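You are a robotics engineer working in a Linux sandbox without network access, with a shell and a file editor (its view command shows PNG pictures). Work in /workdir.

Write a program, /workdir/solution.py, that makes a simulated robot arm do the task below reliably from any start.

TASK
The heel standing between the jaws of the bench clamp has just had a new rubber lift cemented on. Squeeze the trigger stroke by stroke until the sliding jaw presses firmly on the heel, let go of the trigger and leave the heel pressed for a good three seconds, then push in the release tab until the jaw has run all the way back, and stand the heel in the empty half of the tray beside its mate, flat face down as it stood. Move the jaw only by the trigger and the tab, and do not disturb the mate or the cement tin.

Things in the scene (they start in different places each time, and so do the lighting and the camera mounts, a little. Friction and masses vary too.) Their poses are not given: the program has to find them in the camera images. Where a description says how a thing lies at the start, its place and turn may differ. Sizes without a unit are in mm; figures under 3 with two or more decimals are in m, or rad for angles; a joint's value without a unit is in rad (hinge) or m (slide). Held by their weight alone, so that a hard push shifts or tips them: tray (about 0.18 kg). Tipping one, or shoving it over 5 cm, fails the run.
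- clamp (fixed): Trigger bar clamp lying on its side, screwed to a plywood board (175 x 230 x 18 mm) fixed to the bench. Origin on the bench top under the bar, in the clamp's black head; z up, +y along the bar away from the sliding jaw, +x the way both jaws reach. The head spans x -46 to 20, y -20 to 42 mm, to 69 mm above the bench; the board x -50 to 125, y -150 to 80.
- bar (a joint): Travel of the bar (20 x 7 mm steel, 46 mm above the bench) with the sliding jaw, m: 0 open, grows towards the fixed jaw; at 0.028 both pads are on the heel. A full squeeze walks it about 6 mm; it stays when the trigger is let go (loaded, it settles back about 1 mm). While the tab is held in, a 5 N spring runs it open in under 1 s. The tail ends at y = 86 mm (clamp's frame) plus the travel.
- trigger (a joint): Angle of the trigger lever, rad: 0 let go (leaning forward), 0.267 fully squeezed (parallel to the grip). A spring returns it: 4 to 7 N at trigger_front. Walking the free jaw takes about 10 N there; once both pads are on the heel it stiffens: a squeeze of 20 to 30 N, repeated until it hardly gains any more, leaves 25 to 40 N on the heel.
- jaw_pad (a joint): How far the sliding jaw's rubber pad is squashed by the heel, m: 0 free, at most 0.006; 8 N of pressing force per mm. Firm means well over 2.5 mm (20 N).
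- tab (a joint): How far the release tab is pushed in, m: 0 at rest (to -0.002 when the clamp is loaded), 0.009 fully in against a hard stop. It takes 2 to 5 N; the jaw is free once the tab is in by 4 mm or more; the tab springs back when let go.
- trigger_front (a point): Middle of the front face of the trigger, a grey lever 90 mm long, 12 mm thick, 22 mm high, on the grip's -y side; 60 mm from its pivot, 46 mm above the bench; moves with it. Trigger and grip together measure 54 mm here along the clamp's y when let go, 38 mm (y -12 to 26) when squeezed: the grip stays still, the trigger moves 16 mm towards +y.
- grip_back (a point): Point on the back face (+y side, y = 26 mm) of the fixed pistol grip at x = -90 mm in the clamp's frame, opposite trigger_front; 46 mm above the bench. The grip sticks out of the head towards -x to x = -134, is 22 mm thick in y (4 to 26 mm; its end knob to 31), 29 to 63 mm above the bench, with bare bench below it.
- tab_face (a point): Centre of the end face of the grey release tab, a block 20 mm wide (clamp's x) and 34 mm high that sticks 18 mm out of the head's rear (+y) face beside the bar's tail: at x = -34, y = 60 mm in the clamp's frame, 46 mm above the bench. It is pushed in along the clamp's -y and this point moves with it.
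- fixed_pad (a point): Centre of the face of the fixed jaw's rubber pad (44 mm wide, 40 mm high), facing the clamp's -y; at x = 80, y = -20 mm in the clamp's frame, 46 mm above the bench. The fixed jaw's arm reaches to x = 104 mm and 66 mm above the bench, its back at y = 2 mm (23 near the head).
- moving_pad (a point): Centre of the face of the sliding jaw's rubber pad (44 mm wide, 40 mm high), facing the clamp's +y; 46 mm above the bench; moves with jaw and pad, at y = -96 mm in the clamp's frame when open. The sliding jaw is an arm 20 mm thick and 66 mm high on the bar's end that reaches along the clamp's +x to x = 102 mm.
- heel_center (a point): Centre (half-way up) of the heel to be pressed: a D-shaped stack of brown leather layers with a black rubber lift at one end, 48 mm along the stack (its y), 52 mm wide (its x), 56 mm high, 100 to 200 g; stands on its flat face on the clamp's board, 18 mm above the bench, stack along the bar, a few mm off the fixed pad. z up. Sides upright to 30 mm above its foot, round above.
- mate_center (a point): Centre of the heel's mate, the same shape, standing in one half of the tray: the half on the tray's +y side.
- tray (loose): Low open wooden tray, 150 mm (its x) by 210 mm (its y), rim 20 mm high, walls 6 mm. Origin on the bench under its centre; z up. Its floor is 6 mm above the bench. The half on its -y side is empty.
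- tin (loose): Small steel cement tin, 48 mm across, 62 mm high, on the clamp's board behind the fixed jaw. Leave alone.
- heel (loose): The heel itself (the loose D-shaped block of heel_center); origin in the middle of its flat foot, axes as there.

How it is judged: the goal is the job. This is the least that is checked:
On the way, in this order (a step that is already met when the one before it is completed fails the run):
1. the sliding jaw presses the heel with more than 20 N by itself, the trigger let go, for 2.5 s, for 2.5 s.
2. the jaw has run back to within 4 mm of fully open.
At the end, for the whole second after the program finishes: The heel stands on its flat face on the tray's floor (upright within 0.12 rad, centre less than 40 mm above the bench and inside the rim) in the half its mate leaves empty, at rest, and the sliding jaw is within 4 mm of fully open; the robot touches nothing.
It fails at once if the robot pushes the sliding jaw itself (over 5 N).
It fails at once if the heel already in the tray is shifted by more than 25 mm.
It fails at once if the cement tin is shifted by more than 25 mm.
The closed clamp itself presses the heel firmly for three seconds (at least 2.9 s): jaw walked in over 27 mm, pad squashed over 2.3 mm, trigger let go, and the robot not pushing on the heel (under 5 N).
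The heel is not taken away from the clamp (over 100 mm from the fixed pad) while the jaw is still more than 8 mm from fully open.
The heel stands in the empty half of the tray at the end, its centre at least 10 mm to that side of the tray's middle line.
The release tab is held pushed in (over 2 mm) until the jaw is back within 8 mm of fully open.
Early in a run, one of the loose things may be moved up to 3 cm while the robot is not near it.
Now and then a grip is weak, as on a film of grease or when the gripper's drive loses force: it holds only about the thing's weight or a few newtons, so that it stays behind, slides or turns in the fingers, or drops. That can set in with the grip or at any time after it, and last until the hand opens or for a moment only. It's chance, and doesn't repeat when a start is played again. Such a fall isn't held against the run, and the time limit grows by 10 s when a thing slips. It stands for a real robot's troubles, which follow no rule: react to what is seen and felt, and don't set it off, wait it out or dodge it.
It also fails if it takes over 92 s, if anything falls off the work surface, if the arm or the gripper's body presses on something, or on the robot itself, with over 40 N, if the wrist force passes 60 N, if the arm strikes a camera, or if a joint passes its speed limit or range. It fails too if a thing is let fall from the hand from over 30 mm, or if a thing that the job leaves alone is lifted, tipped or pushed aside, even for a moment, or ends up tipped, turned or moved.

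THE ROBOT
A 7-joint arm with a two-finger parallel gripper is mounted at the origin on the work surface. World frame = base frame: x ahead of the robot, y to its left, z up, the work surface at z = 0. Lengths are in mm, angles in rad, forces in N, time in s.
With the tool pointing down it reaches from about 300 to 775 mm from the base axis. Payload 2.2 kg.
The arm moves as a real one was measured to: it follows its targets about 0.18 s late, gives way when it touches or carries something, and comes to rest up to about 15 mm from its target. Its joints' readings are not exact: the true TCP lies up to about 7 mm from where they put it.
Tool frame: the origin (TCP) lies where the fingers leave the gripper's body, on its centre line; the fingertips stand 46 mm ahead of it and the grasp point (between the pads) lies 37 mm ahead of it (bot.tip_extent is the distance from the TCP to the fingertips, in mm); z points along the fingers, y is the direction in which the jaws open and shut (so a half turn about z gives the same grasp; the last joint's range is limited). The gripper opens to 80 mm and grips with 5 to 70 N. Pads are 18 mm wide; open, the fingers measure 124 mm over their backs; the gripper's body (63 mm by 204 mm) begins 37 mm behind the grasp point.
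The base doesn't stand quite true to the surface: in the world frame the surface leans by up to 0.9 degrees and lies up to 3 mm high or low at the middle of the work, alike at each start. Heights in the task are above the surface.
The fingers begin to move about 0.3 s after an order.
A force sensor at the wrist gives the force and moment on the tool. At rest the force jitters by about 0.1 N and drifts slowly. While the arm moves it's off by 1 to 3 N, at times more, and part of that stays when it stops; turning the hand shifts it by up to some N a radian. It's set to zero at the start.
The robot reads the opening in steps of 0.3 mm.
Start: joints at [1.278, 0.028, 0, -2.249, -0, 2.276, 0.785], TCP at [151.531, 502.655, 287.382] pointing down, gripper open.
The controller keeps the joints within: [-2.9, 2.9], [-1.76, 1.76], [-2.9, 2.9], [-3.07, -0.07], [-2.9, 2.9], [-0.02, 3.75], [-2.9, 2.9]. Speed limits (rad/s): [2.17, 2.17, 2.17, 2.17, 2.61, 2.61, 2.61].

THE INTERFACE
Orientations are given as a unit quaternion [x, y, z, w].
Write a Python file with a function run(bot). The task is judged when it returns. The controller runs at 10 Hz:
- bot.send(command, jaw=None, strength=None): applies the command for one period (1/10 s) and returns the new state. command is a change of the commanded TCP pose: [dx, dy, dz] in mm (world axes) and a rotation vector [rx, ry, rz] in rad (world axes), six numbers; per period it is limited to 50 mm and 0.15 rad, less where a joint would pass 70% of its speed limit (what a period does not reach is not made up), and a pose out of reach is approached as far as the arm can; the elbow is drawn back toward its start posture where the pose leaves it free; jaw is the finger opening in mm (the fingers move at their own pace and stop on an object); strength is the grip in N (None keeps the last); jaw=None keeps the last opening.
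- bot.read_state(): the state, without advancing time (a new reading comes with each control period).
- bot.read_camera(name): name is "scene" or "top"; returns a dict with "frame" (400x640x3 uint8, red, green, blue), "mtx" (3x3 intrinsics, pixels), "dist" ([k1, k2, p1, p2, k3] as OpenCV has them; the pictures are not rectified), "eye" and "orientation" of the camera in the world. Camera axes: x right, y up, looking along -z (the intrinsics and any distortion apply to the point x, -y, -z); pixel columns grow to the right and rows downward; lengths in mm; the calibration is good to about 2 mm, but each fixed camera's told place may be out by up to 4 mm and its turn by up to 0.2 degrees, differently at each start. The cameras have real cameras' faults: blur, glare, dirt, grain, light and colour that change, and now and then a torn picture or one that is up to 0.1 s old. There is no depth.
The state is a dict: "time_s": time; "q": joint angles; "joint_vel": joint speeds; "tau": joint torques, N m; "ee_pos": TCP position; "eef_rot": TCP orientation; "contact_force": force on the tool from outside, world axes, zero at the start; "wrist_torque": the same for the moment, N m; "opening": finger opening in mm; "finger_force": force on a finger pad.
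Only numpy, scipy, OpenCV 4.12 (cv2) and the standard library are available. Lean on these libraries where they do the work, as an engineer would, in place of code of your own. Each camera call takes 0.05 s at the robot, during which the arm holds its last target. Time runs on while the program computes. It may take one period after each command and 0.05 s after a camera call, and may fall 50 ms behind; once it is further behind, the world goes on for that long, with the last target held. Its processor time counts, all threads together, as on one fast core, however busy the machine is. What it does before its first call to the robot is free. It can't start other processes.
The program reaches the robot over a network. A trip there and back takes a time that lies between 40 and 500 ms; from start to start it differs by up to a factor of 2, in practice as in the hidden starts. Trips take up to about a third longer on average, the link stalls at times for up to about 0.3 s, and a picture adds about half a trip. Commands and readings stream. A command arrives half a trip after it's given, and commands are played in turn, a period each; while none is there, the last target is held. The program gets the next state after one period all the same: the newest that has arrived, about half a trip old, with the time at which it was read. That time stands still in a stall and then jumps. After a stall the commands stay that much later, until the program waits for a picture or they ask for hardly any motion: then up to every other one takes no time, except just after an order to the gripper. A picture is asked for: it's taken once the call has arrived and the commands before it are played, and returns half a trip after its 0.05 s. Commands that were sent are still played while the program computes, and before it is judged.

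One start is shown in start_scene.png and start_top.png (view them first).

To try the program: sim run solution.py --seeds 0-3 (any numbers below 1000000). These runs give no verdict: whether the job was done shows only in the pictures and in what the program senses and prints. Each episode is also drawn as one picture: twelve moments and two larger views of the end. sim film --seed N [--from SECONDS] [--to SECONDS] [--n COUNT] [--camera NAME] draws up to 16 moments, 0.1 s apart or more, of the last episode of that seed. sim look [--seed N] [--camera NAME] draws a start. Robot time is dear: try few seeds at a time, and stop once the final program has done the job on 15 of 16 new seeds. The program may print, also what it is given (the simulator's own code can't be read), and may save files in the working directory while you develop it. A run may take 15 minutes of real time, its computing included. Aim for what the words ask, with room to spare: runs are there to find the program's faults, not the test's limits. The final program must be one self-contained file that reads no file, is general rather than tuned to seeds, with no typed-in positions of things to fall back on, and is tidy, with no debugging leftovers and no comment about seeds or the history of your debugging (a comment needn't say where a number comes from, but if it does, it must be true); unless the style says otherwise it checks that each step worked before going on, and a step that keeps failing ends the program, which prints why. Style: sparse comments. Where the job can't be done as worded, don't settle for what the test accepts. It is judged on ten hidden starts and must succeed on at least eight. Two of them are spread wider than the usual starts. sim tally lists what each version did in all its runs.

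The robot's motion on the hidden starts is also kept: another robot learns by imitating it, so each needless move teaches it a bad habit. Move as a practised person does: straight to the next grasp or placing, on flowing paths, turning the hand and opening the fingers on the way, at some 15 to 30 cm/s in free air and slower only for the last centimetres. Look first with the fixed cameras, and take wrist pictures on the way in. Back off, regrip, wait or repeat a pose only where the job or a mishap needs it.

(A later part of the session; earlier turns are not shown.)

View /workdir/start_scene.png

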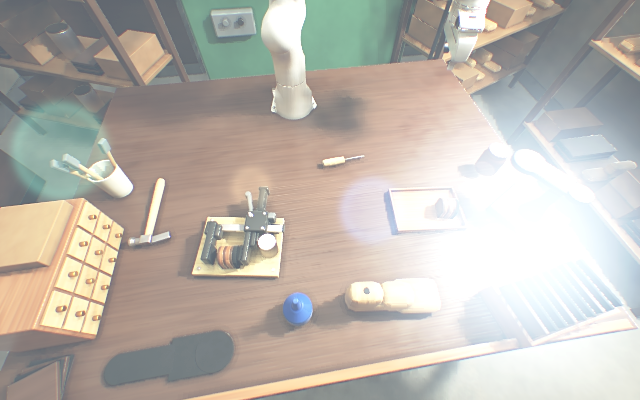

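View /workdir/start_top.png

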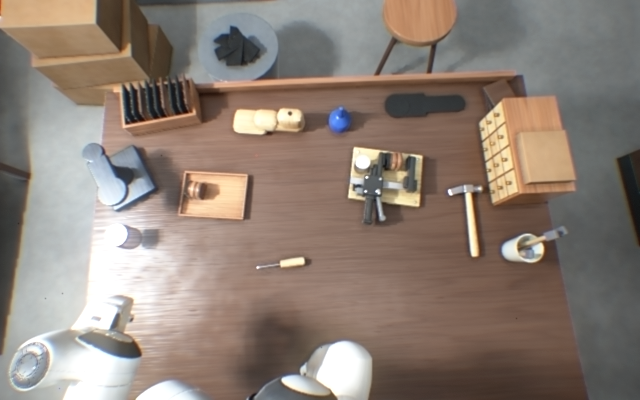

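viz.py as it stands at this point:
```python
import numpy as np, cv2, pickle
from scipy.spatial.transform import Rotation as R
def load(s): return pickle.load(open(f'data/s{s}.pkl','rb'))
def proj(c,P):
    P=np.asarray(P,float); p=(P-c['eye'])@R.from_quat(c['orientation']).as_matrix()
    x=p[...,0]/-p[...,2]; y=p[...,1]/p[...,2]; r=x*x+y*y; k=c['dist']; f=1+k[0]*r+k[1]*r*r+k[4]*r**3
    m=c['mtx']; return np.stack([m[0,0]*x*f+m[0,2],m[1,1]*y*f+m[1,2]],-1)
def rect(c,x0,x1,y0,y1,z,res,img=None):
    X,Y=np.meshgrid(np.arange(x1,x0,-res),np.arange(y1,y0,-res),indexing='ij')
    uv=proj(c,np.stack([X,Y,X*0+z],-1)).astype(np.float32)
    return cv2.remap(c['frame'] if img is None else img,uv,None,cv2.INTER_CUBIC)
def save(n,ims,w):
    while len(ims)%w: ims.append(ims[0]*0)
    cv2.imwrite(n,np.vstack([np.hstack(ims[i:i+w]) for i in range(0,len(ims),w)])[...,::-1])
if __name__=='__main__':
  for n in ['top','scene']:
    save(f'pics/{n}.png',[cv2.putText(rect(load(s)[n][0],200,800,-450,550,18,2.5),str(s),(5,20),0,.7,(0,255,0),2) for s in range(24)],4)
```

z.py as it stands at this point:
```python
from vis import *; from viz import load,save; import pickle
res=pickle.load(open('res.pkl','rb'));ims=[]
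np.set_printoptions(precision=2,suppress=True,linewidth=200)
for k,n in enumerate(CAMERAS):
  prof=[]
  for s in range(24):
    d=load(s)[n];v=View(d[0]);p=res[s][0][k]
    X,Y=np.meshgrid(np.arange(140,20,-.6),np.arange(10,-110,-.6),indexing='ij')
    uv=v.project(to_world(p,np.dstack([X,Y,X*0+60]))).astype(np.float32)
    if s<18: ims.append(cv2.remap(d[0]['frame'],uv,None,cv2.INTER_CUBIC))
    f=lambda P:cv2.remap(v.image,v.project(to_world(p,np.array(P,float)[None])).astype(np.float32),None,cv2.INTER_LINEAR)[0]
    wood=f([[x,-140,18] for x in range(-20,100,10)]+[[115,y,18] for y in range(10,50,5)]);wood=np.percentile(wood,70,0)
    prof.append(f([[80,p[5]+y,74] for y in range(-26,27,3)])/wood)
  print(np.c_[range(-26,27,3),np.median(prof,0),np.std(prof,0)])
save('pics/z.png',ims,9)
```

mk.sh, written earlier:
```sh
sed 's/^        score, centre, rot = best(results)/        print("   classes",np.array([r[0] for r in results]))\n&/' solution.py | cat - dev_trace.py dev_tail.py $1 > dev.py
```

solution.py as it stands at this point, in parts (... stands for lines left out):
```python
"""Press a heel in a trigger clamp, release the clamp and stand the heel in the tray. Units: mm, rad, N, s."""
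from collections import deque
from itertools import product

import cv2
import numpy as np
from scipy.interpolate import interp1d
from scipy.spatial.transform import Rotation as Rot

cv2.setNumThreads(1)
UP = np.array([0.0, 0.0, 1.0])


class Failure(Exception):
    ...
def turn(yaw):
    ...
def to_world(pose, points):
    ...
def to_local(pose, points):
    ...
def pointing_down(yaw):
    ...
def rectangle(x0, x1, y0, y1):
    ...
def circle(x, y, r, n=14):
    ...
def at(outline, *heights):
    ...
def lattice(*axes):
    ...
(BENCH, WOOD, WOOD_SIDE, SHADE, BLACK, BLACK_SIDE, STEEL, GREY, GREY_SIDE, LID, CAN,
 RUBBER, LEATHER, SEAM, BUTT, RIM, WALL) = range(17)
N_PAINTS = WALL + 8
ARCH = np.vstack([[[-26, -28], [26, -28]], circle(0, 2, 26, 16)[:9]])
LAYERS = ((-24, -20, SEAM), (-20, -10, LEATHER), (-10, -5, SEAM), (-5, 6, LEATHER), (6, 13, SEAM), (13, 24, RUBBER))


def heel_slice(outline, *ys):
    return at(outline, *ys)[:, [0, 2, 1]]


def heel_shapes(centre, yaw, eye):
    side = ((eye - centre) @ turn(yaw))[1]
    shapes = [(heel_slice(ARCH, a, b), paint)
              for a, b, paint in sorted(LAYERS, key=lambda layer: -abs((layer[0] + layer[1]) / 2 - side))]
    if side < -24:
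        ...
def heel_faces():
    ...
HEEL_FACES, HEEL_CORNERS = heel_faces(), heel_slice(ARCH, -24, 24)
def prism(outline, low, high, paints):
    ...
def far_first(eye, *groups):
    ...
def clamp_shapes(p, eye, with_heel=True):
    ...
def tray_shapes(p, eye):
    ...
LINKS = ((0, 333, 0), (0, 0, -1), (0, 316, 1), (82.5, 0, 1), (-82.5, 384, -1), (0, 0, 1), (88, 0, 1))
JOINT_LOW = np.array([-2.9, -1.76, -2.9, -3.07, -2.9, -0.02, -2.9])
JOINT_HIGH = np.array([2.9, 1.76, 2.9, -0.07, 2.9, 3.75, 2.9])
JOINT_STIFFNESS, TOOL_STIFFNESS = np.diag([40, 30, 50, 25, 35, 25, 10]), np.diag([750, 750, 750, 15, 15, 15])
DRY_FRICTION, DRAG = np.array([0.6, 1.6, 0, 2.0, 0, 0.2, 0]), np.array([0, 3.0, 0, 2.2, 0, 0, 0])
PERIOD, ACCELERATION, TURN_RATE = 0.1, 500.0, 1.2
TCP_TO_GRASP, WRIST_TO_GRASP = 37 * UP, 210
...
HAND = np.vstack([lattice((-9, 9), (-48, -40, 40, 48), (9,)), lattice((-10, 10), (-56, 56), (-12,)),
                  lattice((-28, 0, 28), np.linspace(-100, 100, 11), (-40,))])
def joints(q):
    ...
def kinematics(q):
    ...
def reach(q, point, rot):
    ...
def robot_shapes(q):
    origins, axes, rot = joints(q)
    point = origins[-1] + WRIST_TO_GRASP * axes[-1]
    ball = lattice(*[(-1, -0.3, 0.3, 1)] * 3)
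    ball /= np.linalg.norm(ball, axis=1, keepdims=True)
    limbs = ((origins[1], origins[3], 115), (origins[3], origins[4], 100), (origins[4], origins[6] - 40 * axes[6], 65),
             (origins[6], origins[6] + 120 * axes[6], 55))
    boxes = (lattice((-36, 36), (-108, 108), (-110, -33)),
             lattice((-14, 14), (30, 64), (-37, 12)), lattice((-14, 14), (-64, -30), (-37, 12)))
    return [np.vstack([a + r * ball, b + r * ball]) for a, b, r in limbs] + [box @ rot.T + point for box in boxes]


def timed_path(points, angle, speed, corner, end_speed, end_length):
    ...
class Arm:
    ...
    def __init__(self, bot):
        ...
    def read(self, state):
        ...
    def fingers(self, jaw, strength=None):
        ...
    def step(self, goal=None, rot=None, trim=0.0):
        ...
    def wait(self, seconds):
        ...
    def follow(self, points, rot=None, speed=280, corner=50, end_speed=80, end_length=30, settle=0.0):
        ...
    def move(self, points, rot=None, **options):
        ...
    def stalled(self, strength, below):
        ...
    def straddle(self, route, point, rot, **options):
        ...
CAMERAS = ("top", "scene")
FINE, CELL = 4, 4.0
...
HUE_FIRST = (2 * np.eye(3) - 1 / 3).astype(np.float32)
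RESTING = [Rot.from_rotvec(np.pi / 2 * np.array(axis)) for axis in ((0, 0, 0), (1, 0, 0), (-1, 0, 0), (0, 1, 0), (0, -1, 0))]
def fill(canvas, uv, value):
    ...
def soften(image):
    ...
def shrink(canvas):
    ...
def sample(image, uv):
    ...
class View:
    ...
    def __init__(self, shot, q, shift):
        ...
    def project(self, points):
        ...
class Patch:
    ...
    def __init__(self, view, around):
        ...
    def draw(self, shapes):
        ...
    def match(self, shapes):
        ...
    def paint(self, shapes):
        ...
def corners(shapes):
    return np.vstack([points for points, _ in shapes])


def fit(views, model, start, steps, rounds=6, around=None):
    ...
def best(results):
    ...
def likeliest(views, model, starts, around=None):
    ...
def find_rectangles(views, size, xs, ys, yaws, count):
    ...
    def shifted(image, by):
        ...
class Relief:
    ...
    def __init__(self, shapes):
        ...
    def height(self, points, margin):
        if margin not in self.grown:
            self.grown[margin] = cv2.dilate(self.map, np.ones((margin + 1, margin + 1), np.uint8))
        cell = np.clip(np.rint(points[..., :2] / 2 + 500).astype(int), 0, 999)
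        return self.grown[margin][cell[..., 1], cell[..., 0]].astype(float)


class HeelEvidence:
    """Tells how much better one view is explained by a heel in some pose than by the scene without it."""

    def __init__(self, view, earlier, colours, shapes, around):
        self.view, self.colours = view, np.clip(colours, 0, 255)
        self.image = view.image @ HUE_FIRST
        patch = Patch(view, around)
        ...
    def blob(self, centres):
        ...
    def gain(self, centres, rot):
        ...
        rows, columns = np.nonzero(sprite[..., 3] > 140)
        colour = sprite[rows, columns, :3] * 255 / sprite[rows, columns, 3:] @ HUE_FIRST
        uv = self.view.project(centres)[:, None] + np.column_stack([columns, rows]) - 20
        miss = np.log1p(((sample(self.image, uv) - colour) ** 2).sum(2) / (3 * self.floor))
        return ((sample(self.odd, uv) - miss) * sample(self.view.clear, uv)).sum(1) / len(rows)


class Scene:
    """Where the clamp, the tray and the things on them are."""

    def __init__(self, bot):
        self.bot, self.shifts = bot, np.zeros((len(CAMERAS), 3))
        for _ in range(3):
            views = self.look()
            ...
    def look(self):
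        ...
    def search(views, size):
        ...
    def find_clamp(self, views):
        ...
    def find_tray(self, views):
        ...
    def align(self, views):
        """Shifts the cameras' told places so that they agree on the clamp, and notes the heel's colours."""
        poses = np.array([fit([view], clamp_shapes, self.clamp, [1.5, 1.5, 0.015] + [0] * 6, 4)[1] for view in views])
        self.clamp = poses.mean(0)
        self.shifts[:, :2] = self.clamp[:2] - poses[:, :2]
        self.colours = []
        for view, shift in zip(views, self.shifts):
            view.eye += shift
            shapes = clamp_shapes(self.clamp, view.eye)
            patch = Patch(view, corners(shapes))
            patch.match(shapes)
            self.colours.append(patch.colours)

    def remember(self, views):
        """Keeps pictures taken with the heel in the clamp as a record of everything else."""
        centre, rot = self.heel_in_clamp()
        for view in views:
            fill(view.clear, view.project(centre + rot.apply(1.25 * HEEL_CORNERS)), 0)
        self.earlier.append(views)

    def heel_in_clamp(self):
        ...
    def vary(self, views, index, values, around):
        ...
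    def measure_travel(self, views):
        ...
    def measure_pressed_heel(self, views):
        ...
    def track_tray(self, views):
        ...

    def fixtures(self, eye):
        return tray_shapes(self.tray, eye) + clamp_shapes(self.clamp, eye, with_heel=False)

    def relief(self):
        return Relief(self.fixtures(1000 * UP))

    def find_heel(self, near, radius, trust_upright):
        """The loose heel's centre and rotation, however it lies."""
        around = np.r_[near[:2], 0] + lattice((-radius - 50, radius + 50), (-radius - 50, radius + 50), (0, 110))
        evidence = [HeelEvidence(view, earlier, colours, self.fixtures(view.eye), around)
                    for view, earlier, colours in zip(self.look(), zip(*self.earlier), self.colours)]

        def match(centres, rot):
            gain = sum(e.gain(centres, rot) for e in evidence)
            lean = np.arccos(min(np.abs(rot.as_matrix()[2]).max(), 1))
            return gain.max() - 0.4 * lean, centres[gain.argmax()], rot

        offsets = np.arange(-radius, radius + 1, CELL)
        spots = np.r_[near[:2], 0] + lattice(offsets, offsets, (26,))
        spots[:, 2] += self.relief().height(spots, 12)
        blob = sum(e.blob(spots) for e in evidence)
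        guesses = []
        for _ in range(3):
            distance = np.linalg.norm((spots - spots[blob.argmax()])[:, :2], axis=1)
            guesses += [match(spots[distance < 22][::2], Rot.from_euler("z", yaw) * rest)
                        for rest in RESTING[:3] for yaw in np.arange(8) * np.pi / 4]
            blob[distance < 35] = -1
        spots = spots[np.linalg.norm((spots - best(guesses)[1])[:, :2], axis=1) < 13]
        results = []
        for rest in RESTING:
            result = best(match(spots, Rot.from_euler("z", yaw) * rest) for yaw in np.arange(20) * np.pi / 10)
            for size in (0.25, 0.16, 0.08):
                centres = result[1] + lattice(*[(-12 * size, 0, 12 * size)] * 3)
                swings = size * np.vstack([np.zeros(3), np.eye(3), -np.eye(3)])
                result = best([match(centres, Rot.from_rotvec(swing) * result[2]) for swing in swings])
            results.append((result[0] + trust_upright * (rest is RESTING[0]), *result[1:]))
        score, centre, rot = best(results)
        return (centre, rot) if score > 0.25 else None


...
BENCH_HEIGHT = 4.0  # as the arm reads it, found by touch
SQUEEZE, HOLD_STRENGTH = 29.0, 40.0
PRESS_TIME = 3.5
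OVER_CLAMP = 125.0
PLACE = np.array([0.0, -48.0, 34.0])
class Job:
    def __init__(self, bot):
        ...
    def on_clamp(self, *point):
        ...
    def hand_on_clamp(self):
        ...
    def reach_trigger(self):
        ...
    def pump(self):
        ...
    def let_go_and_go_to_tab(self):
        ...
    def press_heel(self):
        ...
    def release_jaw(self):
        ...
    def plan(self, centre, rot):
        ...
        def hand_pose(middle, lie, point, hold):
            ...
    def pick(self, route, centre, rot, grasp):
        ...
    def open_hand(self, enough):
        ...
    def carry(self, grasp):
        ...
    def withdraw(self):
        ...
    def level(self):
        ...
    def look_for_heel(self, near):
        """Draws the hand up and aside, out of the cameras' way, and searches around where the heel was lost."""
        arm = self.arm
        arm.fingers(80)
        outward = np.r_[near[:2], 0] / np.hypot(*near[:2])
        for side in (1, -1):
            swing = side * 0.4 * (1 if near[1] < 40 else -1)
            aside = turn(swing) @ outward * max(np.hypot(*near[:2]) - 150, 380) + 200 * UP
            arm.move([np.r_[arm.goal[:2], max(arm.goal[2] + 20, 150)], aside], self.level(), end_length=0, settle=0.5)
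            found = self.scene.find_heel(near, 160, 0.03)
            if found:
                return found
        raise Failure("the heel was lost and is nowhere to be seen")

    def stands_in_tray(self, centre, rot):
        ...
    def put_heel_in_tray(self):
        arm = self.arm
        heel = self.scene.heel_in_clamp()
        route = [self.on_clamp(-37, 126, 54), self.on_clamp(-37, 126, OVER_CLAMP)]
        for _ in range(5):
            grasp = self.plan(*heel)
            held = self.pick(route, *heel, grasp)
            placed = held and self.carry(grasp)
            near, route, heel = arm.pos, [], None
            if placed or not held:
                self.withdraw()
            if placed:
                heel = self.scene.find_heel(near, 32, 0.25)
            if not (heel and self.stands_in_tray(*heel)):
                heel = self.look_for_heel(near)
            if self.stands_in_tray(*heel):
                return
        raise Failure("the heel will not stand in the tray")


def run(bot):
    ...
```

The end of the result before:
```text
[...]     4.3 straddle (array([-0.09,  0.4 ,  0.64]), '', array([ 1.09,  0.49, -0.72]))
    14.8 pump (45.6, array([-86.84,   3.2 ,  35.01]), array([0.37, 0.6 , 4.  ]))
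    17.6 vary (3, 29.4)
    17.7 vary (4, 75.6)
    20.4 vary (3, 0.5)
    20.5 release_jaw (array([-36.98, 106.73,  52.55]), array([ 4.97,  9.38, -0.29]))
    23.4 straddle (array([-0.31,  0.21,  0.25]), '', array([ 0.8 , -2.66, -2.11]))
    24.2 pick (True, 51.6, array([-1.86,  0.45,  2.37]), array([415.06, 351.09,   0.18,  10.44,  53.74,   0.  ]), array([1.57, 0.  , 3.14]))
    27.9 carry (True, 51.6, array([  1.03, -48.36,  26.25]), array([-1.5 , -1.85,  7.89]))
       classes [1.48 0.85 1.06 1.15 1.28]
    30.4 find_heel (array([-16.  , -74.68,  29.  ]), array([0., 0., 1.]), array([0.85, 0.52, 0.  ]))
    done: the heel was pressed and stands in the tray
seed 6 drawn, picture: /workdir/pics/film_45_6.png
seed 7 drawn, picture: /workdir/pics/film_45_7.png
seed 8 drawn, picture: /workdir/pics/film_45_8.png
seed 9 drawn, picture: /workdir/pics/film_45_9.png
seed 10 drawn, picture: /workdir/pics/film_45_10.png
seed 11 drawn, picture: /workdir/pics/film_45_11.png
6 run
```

```bash
cd /workdir; mkdir -p keep; cp data/r*.pkl keep/; cat > off.py <<'E'
from solution import *; import pickle,time
from viz import save
np.set_printoptions(precision=2,suppress=True,linewidth=220,legacy='1.25')
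class B:
    def __init__(s,shots): s.shots=shots;s.k=0
    def read_camera(s,n): s.cur=s.shots[2*s.k+CAMERAS.index(n)];return s.cur[1]
    def read_state(s): return s.cur[2]
def scene(f):
    s0,log,shots=pickle.load(open(f,'rb'));b=B(shots);sc=Scene(b);b.k=1;v=sc.look();sc.clamp[5:7]=-44,0;sc.measure_travel(v);sc.measure_pressed_heel(v);sc.remember(v);sc.clamp[3]=0
    b.k=2;sc.track_tray(sc.look());return sc,b
E
cat > z.py <<'E'
from off import *
ims=[]
for s,k in [(6,4),(7,4),(9,4),(9,5),(10,4),(10,5),(10,6),(11,4),(9,6),(9,7)]:
    sc,b=scene(f'keep/r{s}.pkl');b.k=k;near=to_world(sc.tray,PLACE)
    around = np.r_[near[:2], 0] + lattice((-150,150),(-150,150), (0, 110))
    for view,earlier,col in zip(sc.look(), zip(*sc.earlier), sc.colours):
        e=HeelEvidence(view,earlier,col,sc.fixtures(view.eye),around);u=view.project(near)
        for im in (b.shots[2*k+(view.eye[0]>600)][1]['frame'],np.dstack([e.odd*70*view.clear]*3)):
            ims.append(cv2.resize(cv2.getRectSubPix(im.clip(0,255).astype(np.uint8),(70,70),tuple(u)),(240,240),interpolation=cv2.INTER_CUBIC))
        for i,p in enumerate((LEATHER,SEAM,RUBBER)): ims[-1][:25,i*25:i*25+25]=e.colours[p]
save('pics/z.png',ims,8)
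E
python3 z.py
```

View /workdir/pics/z.png

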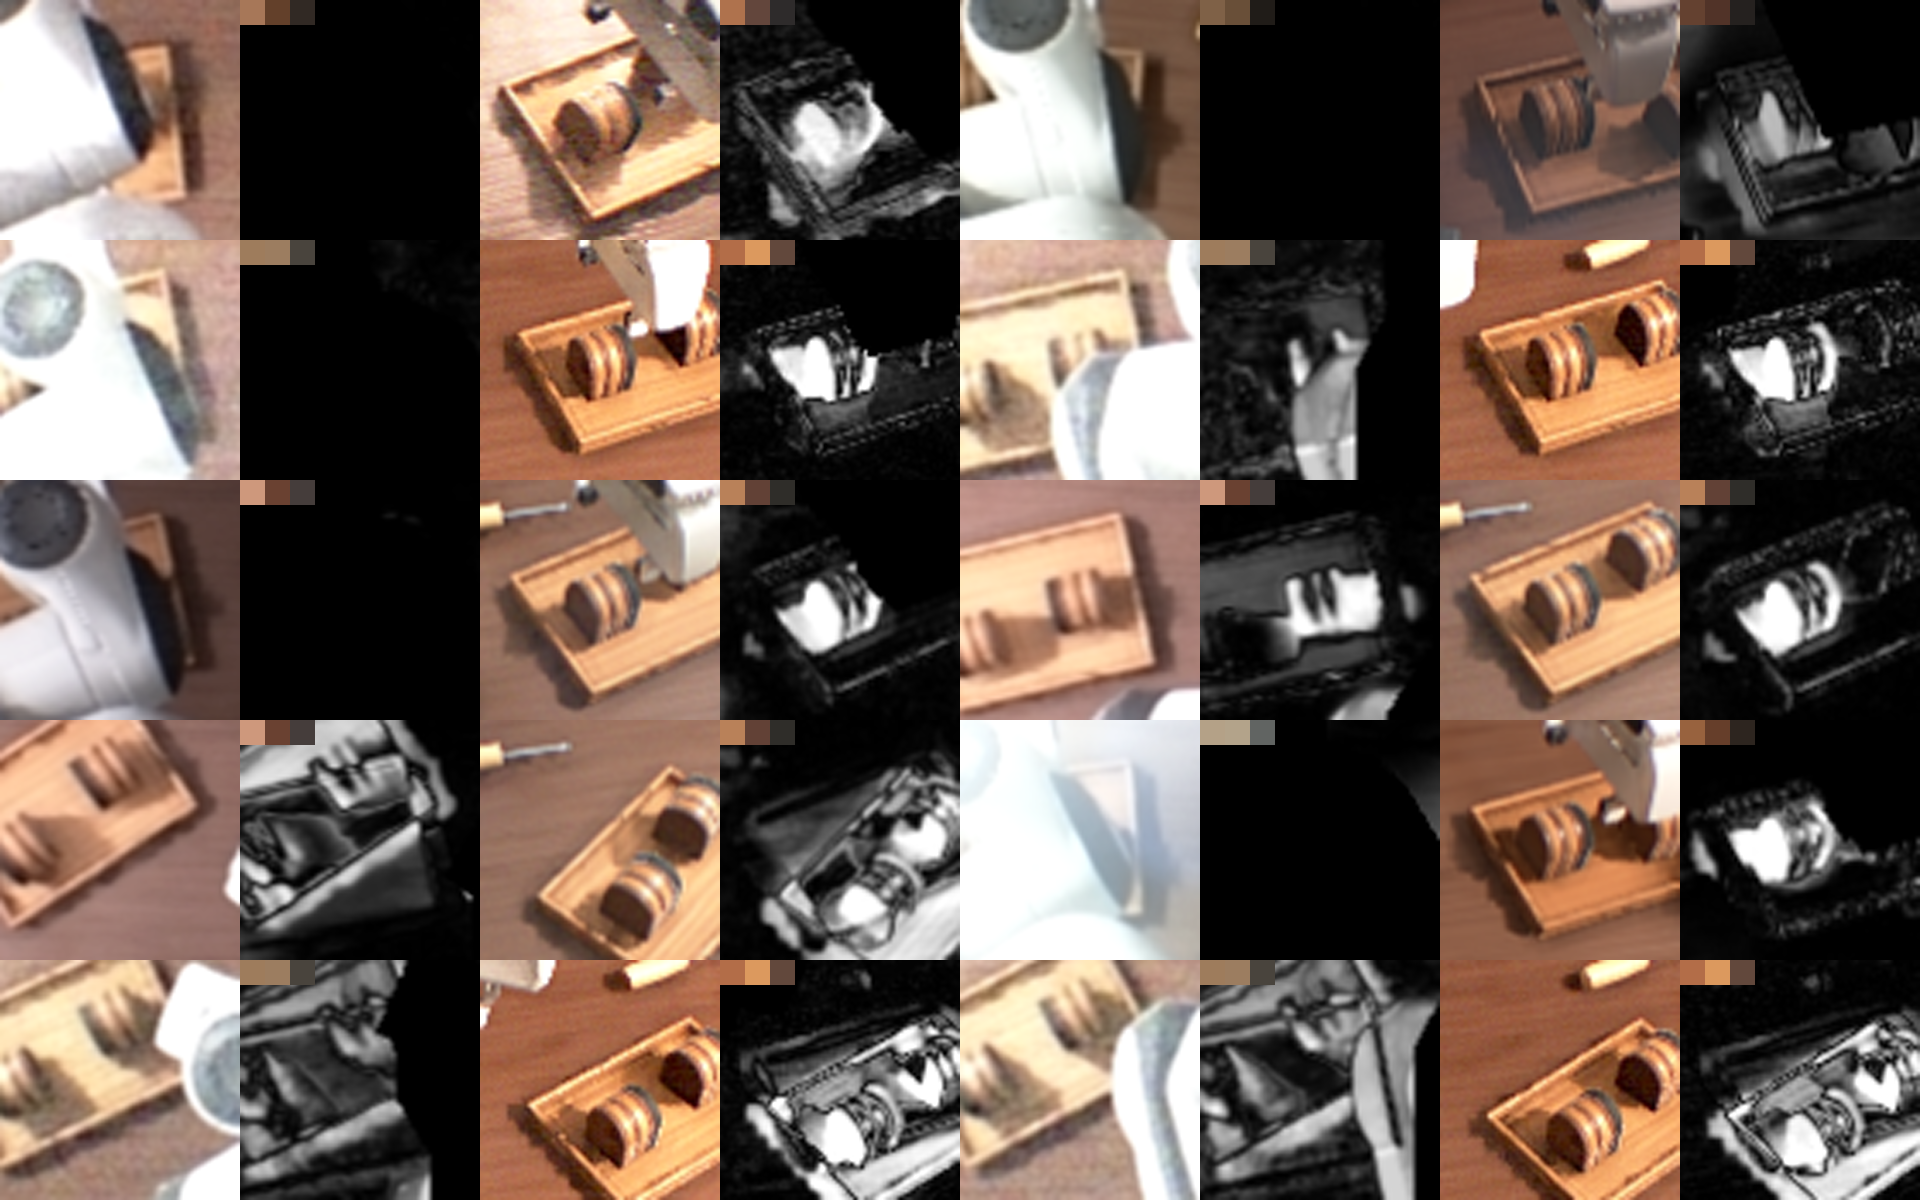

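```bash
cd /workdir; cat > ed.py <<'E'
import re
def sub(a,b,f='solution.py'):
    t=open(f).read(); assert t.count(a)==1,(t.count(a),a); open(f,'w').write(t.replace(a,b))
def between(a,b,new,f='solution.py'):
    t=open(f).read(); i=t.index(a); j=t.index(b,i); open(f,'w').write(t[:i]+new+t[j:])
E
python3 - <<'E'
from ed import *
between('class HeelEvidence:','class Scene:','''def edges(image, scale=None):
    """Saturating gradients of brightness and of redness, four channels."""
    log = np.log(image + 12)
    fields = []
    for plane, floor in ((log.mean(2), 0.025), (log[..., 0] - log[..., 2], 0.06)):
        slope = np.dstack([cv2.Sobel(plane, -1, 1, 0), cv2.Sobel(plane, -1, 0, 1)]) / 8
        steep = np.hypot(slope[..., :1], slope[..., 1:])
        fields.append(slope / np.hypot(steep, floor + (scale or 2 * np.median(steep))))
    return np.dstack(fields).astype(np.float32)


def outer_product(field):
    x, y = field[..., 0::2], field[..., 1::2]
    return np.dstack([(x * x - y * y).sum(2), (2 * x * y).sum(2)])


class HeelEvidence:
    """Tells how much better a heel in some pose explains the edges in a view than the earlier views do."""
    HALF = 20

    def __init__(self, view, earlier, around):
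        self.view = view
        box = Patch(view, around).box
        seen = edges(view.image[box])
        unexplained = (seen ** 2).sum(2)
        for old in earlier:
            change = ((seen - edges(old.image[box])) ** 2).sum(2)
            unexplained = np.where(old.clear[box] > 0, np.minimum(unexplained, change), unexplained)
        features = np.zeros((*view.clear.shape, 8), np.float32)
        features[box] = np.dstack([seen, outer_product(seen), (seen ** 2).sum(2) - unexplained,
                                   np.ones(unexplained.shape)]) * view.clear[box][..., None]
        self.features = np.pad(features, ((self.HALF,) * 2, (self.HALF,) * 2, (0, 0)))

    def template(self, centre, rot):
        side, matrix = 2 * self.HALF + 1, rot.as_matrix()
        uv = self.view.project(corners(HEEL_FACES) @ matrix.T + centre) - self.view.project(centre)
        pieces = np.split((uv + self.HALF + 0.5) * FINE - 0.5, np.cumsum([len(face[0]) for face in HEEL_FACES]))
        sight, canvas = (self.view.eye - centre) @ matrix, np.zeros((side * FINE, side * FINE, 4), np.uint8)
        for piece, (_, normal, paint) in zip(pieces, HEEL_FACES):
            if normal @ sight > 0:
                fill(canvas, piece, (*np.multiply(HEEL_COLOURS[paint], 0.6 + 0.4 * normal @ matrix[2]), 255))
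        sprite = shrink(canvas)
        cover = sprite[..., 3:] / 255
        inside = np.clip(3 * cover - 2, 0, 1)
        stripes = 0.8 * edges(sprite[..., :3] / (cover + 1e-3), 0.04)
        rim = np.dstack([cv2.Sobel(cover, -1, 1, 0), cv2.Sobel(cover, -1, 0, 1)]) / 2.6
        price = inside[..., 0] * (stripes ** 2).sum(2) + 0.15 * (rim ** 2).sum(2)
        return np.dstack([2 * inside * stripes, outer_product(rim), -cover, -price]).astype(np.float32)

    def gain(self, centres, rot):
        template = self.template(centres.mean(0), rot)
        uv = np.clip(self.view.project(centres), 0, np.subtract(self.view.clear.shape[::-1], 2))
        low, high = uv.min(0).astype(int), uv.max(0).astype(int) + 2 * self.HALF + 2
        features = self.features[low[1]:high[1], low[0]:high[0]]
        gains = sum(cv2.matchTemplate(features[..., i:i + 4], template[..., i:i + 4], cv2.TM_CCORR) for i in (0, 4))
        return map_coordinates(gains, (uv - low).T[::-1], order=1)


''')
between('    def find_heel(','# ------------------------------------------------------------- the job'[:20]+'-'*46+' the job','''    def find_heel(self, near, radius, rests=RESTING):
        """The loose heel's centre and rotation, lying in one of the given ways, or None."""
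        near = np.r_[near[:2], 0]
        around = near + lattice((-radius - 50, radius + 50), (-radius - 50, radius + 50), (0, 110))
        evidence = [HeelEvidence(view, earlier, around) for view, earlier in zip(self.look(), zip(*self.earlier))]

        def match(centres, rot):
            gain = sum(e.gain(centres, rot) for e in evidence)
            lean = np.arccos(min(np.abs(rot.as_matrix()[2]).max(), 1))
            return gain.max() - 20 * min(lean, 0.25), centres[gain.argmax()], rot

        def sweep(centres, rest, count):
            return best(match(centres, Rot.from_euler("z", yaw) * rest) for yaw in np.arange(count) * 2 * np.pi / count)

        offsets = np.arange(-radius, radius + 1, 3)
        flat, relief = near + lattice(offsets, offsets, (0,)), self.relief()
        spots = np.vstack([flat + np.outer(relief.height(flat, margin) + rise, UP)
                           for margin, rise in ((0, 22), (0, 28), (12, 32))])
        if radius > 40:
            guess = best(sweep(spots, rest, 16) for rest in rests)[1]
            spots = spots[np.linalg.norm((spots - guess)[:, :2], axis=1) < 35]
        results = []
        for rest in rests:
            result = sweep(spots, rest, 24)
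            for size in (0.2, 0.13, 0.07):
                centres = result[1] + lattice(*[size * np.arange(-16, 17, 8)] * 3)
                swings = size * np.vstack([np.zeros(3), np.eye(3), -np.eye(3)])
                result = best([match(centres, Rot.from_rotvec(swing) * result[2]) for swing in swings])
            results.append((result[0] * (1.1 if rest is RESTING[0] else 1), *result[1:]))
        score, centre, rot = best(results)
        return (centre, rot) if score > 10 else None


''')
sub('from scipy.spatial','from scipy.ndimage import map_coordinates\nfrom scipy.spatial')
sub('\n\n\ndef heel_slice','\nHEEL_COLOURS = {LEATHER: (190, 130, 88), SEAM: (112, 70, 54), RUBBER: (58, 56, 52)}\n\n\ndef heel_slice')
sub('[points for points, _ in shapes]','[shape[0] for shape in shapes]')
sub(', and notes the heel\'s colours','')
between('        self.colours = []','    def remember','''        for view, shift in zip(views, self.shifts):
            view.eye += shift

''')
between('    limbs = (','    boxes =','''    elbow, wrist = ([origins[i] + side * axes[i] for side in (-60, 60)] for i in (3, 5))
    limbs = (([origins[1], *elbow], 90), ([*elbow, *wrist], 80), ([origins[4], origins[6] - 40 * axes[6]], 65),
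             ([origins[3], origins[4] - 384 * axes[4], origins[4]], 85), ([origins[6], origins[6] + 120 * axes[6]], 55))
''')
sub('[np.vstack([a + r * ball, b + r * ball]) for a, b, r in limbs] + [box @ rot.T + point for box in boxes]','[np.vstack([p + r * ball for p in ends]) for ends, r in limbs] + [box @ rot.T + point for box in boxes]')
sub('find_heel(near, 160, 0.03)','find_heel(near, 160)');sub('find_heel(near, 32, 0.25)','find_heel(near, 24, RESTING[:1])')
E
sed -i 's/^from solution import/from soldbg import/' off.py; echo "sed 's/^        score, centre, rot = best(results)/        print(\"   classes\",np.round([r[0] for r in results]),end=\" \")\n&/' solution.py > soldbg.py" >> mk.sh; sh mk.sh
cat > t4.py <<'E'
from off import *
from viz import load
def rep(sc,near,r,*a):
    t=time.time();h=sc.find_heel(near,r,*a);print(h and (to_local(sc.tray,h[0]),h[1].as_matrix()[2],(turn(-sc.tray[2])@h[1].as_matrix())[1]),round(time.time()-t,1))
for s,k,r in [(0,3,30),(1,3,30),(2,3,30),(3,3,30),(4,3,30),(5,3,30),(6,4,30),(7,4,30),(8,4,30),(9,4,30),(10,4,30),(11,4,30),(9,5,160),(10,5,160)]:
    sc,b=scene(f'keep/r{s}.pkl');b.k=k;print(s,end='');rep(sc,to_world(sc.tray,PLACE),r)
    if r==30: b.k=2;print('   empty',end='');rep(sc,to_world(sc.tray,PLACE),r,RESTING[:1])
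for s in range(24):
    d=load(s);q={'q':[1.278, 0.028, 0, -2.249, -0, 2.276, 0.785]};sc=Scene(B([(n,d[n][0],q) for n in CAMERAS]))
    for v in sc.earlier[0]: v.clear[:]=0
    sc.relief=lambda:Relief(tray_shapes(sc.tray,1000*UP)[:9])
    print(s,sc.tray[3:5],end='');rep(sc,to_world(sc.tray,[*sc.tray[3:5],0]),30)
E
OMP_NUM_THREADS=1 python3 t4.py; python3 - <<'E'
import pickle,numpy as np
np.set_printoptions(precision=2,suppress=True,linewidth=220)
for s in (9,10):
  for c,k,st in pickle.load(open(f'keep/r{s}.pkl','rb'))[1][::3]:
    if 32.5<st['time_s']<38: print(s,round(st['time_s'],1),st['q'],st['joint_vel'],st['contact_force'])
E
```

```text
0   classes [14.  5.  6. 14.  7.] (array([ 11.76, -45.63,  35.12]), array([-0.99,  0.13, -0.03]), array([-0.12, -0.99, -0.01])) 2.9
   empty   classes [-105.] None 0.6
1   classes [159.  29.  25.  95. 130.] (array([  0.61, -35.97,  24.32]), array([-0.  , -0.07,  1.  ]), array([0.04, 1.  , 0.07])) 1.7
   empty   classes [-337.] None 0.4
2   classes [108. -11.  15.  62.  81.] (array([  4.93, -47.64,  31.28]), array([0., 0., 1.]), array([0.04, 1.  , 0.  ])) 2.0
   empty   classes [-335.] None 0.4
3   classes [112.  -9.   4.  46.  76.] (array([  2.1 , -50.55,  35.28]), array([ 0.06, -0.02,  1.  ]), array([-0.01,  1.  ,  0.02])) 2.7
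   empty   classes [-253.] None 0.6
4   classes [66. 11. 21. 50. 57.] (array([-12.07, -44.06,  35.68]), array([-0.,  0.,  1.]), array([0.01, 1.  , 0.  ])) 2.7
   empty   classes [-53.] None 0.6
5   classes [29. -0. -0. -1.  8.] (array([  7.47, -47.08,  34.08]), array([ 0.13, -0.03,  0.99]), array([0.06, 1.  , 0.03])) 2.8
   empty   classes [-339.] None 0.6
6   classes [102. -19. -18.  38.  38.] (array([ -0.9 , -46.7 ,  30.24]), array([-0.03, -0.13,  0.99]), array([0.08, 0.99, 0.13])) 2.8
   empty   classes [-291.] None 0.6
7   classes [172.  27.  51. 134. 143.] (array([ -5.34, -47.44,  35.12]), array([-0.01, -0.07,  1.  ]), array([0.09, 0.99, 0.07])) 2.6
   empty   classes [0.] None 0.6
8   classes [194.  20.  52. 122. 151.] (array([ -0.91, -46.64,  29.6 ]), array([-0.  , -0.07,  1.  ]), array([0.05, 1.  , 0.07])) 2.7
   empty   classes [-302.] None 0.4
9   classes [136.   5.   7.  77.  90.] (array([  0.44, -46.66,  36.16]), array([ 0.13, -0.03,  0.99]), array([0.09, 1.  , 0.02])) 2.6
   empty   classes [-2.] None 0.6
10   classes [175.  46.  18. 126. 135.] (array([  1.23, -45.22,  38.56]), array([0., 0., 1.]), array([0., 1., 0.])) 2.7
   empty   classes [-270.] None 0.6
11   classes [139. -22.   1.  99.  82.] (array([ -8.3 , -46.48,  28.  ]), array([0., 0., 1.]), array([0.08, 1.  , 0.  ])) 2.7
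   empty   classes [-269.] None 0.6
9   classes [184.   1.   5. 110. 128.] (array([ -0.64, -45.86,  34.56]), array([0., 0., 1.]), array([0.09, 1.  , 0.  ])) 5.9
10   classes [305.   1.  54. 230. 233.] (array([  1.99, -45.01,  34.4 ]), array([-0.,  0.,  1.]), array([ 0.,  1., -0.])) 6.1
0 [24.67 56.15]   classes [287.   5.  23. 256. 257.] (array([22.59, 54.1 , 39.04]), array([-0.25, -0.07,  0.97]), array([-0.07,  1.  ,  0.05])) 2.8
1 [-26.03  50.74]   classes [396. 111.  70. 267. 302.] (array([-17.4 ,  55.66,  24.8 ]), array([0., 0., 1.]), array([-0.08,  1.  ,  0.  ])) 2.7
2 [22.66 54.68]   classes [337.  86.  45. 217. 236.] (array([19.73, 63.47, 25.92]), array([ 0.2 , -0.06,  0.98]), array([-0.07,  0.99,  0.07])) 2.8
3 [-11.53  56.32]   classes [315. 117. 105. 192. 242.] (array([-11.49,  59.8 ,  31.68]), array([ 0.07, -0.02,  1.  ]), array([-0.09,  1.  ,  0.02])) 2.5
4 [25.69 57.75]   classes [411.  89.  82. 298. 319.] (array([24.42, 60.66, 36.88]), array([-0.  , -0.07,  1.  ]), array([0.08, 0.99, 0.07])) 2.5
5 [-7.69 53.67]   classes [266.  52.  43. 201. 200.] (array([-2.95, 57.17, 31.2 ]), array([0., 0., 1.]), array([-0.15,  0.99,  0.  ])) 2.7
6 [-23.72  53.99]   classes [233.  45.  71. 168. 166.] (array([-27.23,  56.62,  30.64]), array([0., 0., 1.]), array([0.02, 1.  , 0.  ])) 2.1
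7 [30.52 54.28]   classes [486. 140. 176. 366. 399.] (array([22.59, 61.11, 32.88]), array([ 0.13, -0.03,  0.99]), array([0.16, 0.99, 0.01])) 2.2
8 [-14.16  56.48]   classes [413. 177. 171. 335. 357.] (array([-17.39,  60.92,  26.4 ]), array([0.07, 0.  , 1.  ]), array([ 0.05,  1.  , -0.  ])) 1.8
9 [-21.24  46.87]   classes [230.  97.  96. 145. 185.] (array([-10.65,  59.19,  36.88]), array([ 0.13, -0.03,  0.99]), array([0.09, 1.  , 0.02])) 1.9
10 [-21.32  52.58]   classes [362. 115. 122. 268. 259.] (array([-18.99,  61.27,  33.44]), array([0., 0., 1.]), array([0.14, 0.99, 0.  ])) 2.6
11 [10.24 54.25]   classes [264.  39.  56. 190. 193.] (array([ 7.03, 57.29, 30.8 ]), array([ 0.11, -0.09,  0.99]), array([0.04, 1.  , 0.09])) 1.7
12 [-26.97  49.47]   classes [284.  31.  58. 196. 241.] (array([-5.88, 64.7 , 29.6 ]), array([0., 0., 1.]), array([-0.16,  0.99,  0.  ])) 1.8
13 [-1.18 48.54]   classes [316. 113.  90. 194. 224.] (array([ 1.78, 49.28, 31.92]), array([ 0.  , -0.13,  0.99]), array([-0.01,  0.99,  0.13])) 2.2
14 [-21.74  51.28]   classes [284.  61.  50. 185. 236.] (array([-17.29,  60.25,  28.  ]), array([ 0.13, -0.07,  0.99]), array([0.  , 1.  , 0.07])) 1.7
15 [-6.84 51.04]   classes [410. 131. 122. 257. 293.] (array([-5.37, 53.29, 29.6 ]), array([0., 0., 1.]), array([0.16, 0.99, 0.  ])) 1.8
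16 [ 8.86 49.04]   classes [477. 166. 148. 350. 373.] (array([ 6.37, 51.23, 29.12]), array([ 0.06, -0.02,  1.  ]), array([-0.02,  1.  ,  0.02])) 2.5
17 [10.18 50.33]   classes [235.  87.  28. 141. 199.] (array([-8.02, 61.26, 26.88]), array([0., 0., 1.]), array([-0.05,  1.  ,  0.  ])) 2.6
18 [ 5.73 55.14]   classes [454.  75.  91. 321. 388.] (array([ 6.39, 61.58, 30.16]), array([0., 0., 1.]), array([0.02, 1.  , 0.  ])) 2.1
19 [-3.88 54.11]   classes [330. 119. 115. 226. 249.] (array([-4.36, 55.19, 33.76]), array([ 0.13, -0.04,  0.99]), array([0.19, 0.98, 0.01])) 2.6
20 [16.25 46.68]   classes [384.  87. 107. 280. 313.] (array([14.4 , 50.08, 28.56]), array([0., 0., 1.]), array([-0.11,  0.99,  0.  ])) 2.5
21 [-14.84  49.86]   classes [496. 134. 172. 401. 366.] (array([-14.66,  51.44,  35.92]), array([0., 0., 1.]), array([0.02, 1.  , 0.  ])) 2.4
22 [ 7.32 50.05]   classes [224.  87.  88. 127. 170.] (array([-4.52, 48.84, 27.36]), array([-0.04, -0.13,  0.99]), array([0.08, 0.99, 0.14])) 2.6
23 [ 6.26 54.47]   classes [457. 178. 166. 350. 364.] (array([ 0.66, 56.62, 30.88]), array([-0.  , -0.06,  1.  ]), array([0.07, 1.  , 0.06])) 2.4
9 33.1 [ 0.19 -0.29 -0.1  -2.76 -0.04  2.47 -0.81] [-0.   -0.    0.02 -0.01 -0.    0.   -0.  ] [-0.06  0.27 -0.24]
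9 33.4 [ 0.19 -0.29 -0.06 -2.78 -0.04  2.49 -0.8 ] [ 0.02  0.01  0.23 -0.17  0.    0.22  0.08] [-0.2  -0.65  0.6 ]
9 33.7 [ 0.2  -0.29  0.07 -2.87 -0.15  2.63 -0.72] [-0.    0.    0.63 -0.34 -0.96  0.62  0.57] [0.81 0.59 0.87]
9 34.0 [ 0.1  -0.27  0.32 -2.94 -0.57  2.8  -0.47] [-0.75  0.14  0.94 -0.07 -1.76  0.4   1.11] [-0.74  2.74  0.01]
9 34.3 [-0.13 -0.21  0.57 -2.93 -1.11  2.85 -0.1 ] [-0.58  0.32  0.66  0.15 -1.82 -0.01  1.28] [-0.47  0.75 -0.38]
9 34.6 [-0.22 -0.04  0.68 -2.85 -1.65  2.71  0.24] [-0.    0.83 -0.    0.38 -1.63 -0.75  0.84] [-1.69  1.52  0.73]
9 34.9 [-0.21  0.16  0.64 -2.75 -1.9   2.59  0.36] [ 0.12  0.19 -0.21  0.22 -0.34 -0.04  0.18] [-5.77  0.02 15.41]
9 35.2 [-0.15  0.18  0.58 -2.72 -1.95  2.58  0.39] [ 0.17 -0.03 -0.16 -0.    0.    0.03  0.01] [-5.5  -0.66 15.17]
9 35.5 [-0.11  0.15  0.53 -2.74 -1.93  2.62  0.4 ] [ 0.19 -0.2  -0.15 -0.16  0.16  0.17  0.  ] [-0.64  1.15  0.2 ]
9 35.8 [-0.04  0.07  0.49 -2.79 -1.87  2.67  0.38] [ 0.2  -0.23 -0.14 -0.11  0.15  0.09 -0.07] [-1.59  2.17  0.12]
9 36.1 [ 0.01  0.06  0.45 -2.8  -1.86  2.66  0.38] [ 0.24  0.11 -0.06  0.05  0.04 -0.16  0.  ] [-1.02  1.23  0.36]
9 36.4 [ 0.08  0.15  0.42 -2.74 -1.86  2.6   0.4 ] [ 0.15  0.42 -0.2   0.26 -0.14 -0.15  0.1 ] [-0.87  1.5   0.01]
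9 36.7 [ 0.11  0.2   0.37 -2.69 -1.92  2.6   0.44] [ 0.1   0.02 -0.12  0.04 -0.06  0.    0.04] [-5.76  2.39 16.25]
9 37.0 [ 0.15  0.19  0.34 -2.71 -1.91  2.61  0.44] [ 0.13 -0.06 -0.07 -0.16  0.19  0.08  0.  ] [-0.51  1.14 -0.67]
9 37.3 [ 0.19  0.13  0.32 -2.76 -1.83  2.63  0.41] [ 0.16 -0.27 -0.06 -0.12  0.21  0.06 -0.12] [-0.82  1.46  0.27]
9 37.6 [ 0.24  0.11  0.3  -2.76 -1.82  2.63  0.4 ] [ 0.12  0.11 -0.1   0.08 -0.   -0.05 -0.  ] [-1.49  1.25 -0.36]
9 37.9 [ 0.26  0.2   0.25 -2.7  -1.86  2.61  0.41] [ 0.01  0.36 -0.17  0.24 -0.25 -0.02  0.09] [-1.62  2.06  0.23]
10 32.7 [ 0.13 -0.27 -0.07 -2.76 -0.04  2.5  -0.96] [ 0.03  0.23  0.23 -0.    0.    0.28  0.1 ] [ 0.38 -1.24  0.09]
10 33.1 [ 0.15 -0.17  0.05 -2.78 -0.18  2.68 -0.84] [-0.07  0.21  0.43 -0.09 -1.3   0.67  0.83] [ 0.15 -1.69 -0.04]
10 33.4 [ 0.08 -0.1   0.19 -2.79 -0.68  2.83 -0.49] [-0.3   0.18  0.36  0.   -1.81  0.26  1.25] [-0.01  0.27  0.35]
10 33.7 [ 0.03 -0.04  0.26 -2.75 -1.23  2.85 -0.1 ] [-0.    0.34  0.11  0.26 -1.79 -0.06  1.3 ] [ 0.21 -0.94  0.95]
10 34.0 [ 0.04  0.11  0.27 -2.65 -1.76  2.77  0.26] [ 0.06  0.63 -0.    0.4  -1.61 -0.42  1.03] [-0.34 -0.51 -0.19]
10 34.3 [ 0.05  0.27  0.26 -2.54 -1.99  2.7   0.41] [ 0.03  0.33 -0.06  0.26 -0.2  -0.04  0.11] [-1.93 -2.26  4.88]
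10 34.6 [ 0.06  0.31  0.25 -2.49 -2.04  2.7   0.44] [ 0.03  0.07 -0.04  0.1  -0.09 -0.    0.08] [-2.87 -1.8  11.75]
10 34.9 [ 0.06  0.31  0.24 -2.48 -2.04  2.7   0.45] [ 0.02 -0.01 -0.02 -0.01  0.   -0.    0.  ] [-1.8  -3.18 10.96]
10 35.2 [ 0.07  0.29  0.23 -2.52 -2.04  2.71  0.45] [ 0.01 -0.17 -0.05 -0.2   0.    0.09 -0.  ] [-0.14 -1.62  0.06]
10 35.5 [ 0.07  0.22  0.21 -2.57 -2.04  2.74  0.45] [ 0.01 -0.21 -0.06 -0.14  0.    0.08  0.  ] [ 0.82 -1.31  0.1 ]
10 35.8 [ 0.09  0.2   0.21 -2.58 -2.04  2.74  0.45] [ 0.15  0.04  0.   -0.    0.1  -0.06 -0.  ] [ 1.61 -1.82 -0.16]
10 36.1 [ 0.14  0.26  0.21 -2.55 -2.01  2.7   0.46] [ 0.11  0.32  0.    0.23  0.   -0.14  0.07] [ 0.93 -0.68  0.49]
10 36.4 [ 0.15  0.33  0.21 -2.48 -2.01  2.69  0.47] [ 0.    0.13 -0.03  0.18 -0.04  0.    0.01] [-2.26 -1.08 10.06]
10 36.7 [ 0.15  0.35  0.2  -2.46 -2.02  2.69  0.47] [-0.   -0.01 -0.   -0.    0.    0.01  0.  ] [-1.54 -0.8   9.65]
10 37.0 [ 0.15  0.32  0.19 -2.5  -2.02  2.7   0.47] [ 0.   -0.17 -0.02 -0.2  -0.    0.04  0.  ] [ 1.11 -1.69 -0.36]
10 37.3 [ 0.15  0.26  0.18 -2.56 -2.02  2.71  0.47] [ 0.02 -0.22 -0.02 -0.15  0.    0.05  0.  ] [-0.02 -1.23 -0.21]
10 37.6 [ 0.17  0.24  0.18 -2.57 -2.01  2.71  0.47] [ 0.11  0.02  0.    0.03  0.12 -0.01 -0.  ] [ 0.45 -2.17 -0.04]
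10 37.9 [ 0.2   0.29  0.18 -2.53 -1.99  2.69  0.47] [ 0.03  0.28 -0.01  0.24 -0.   -0.07 -0.  ] [ 0.86 -1.29  0.23]
```

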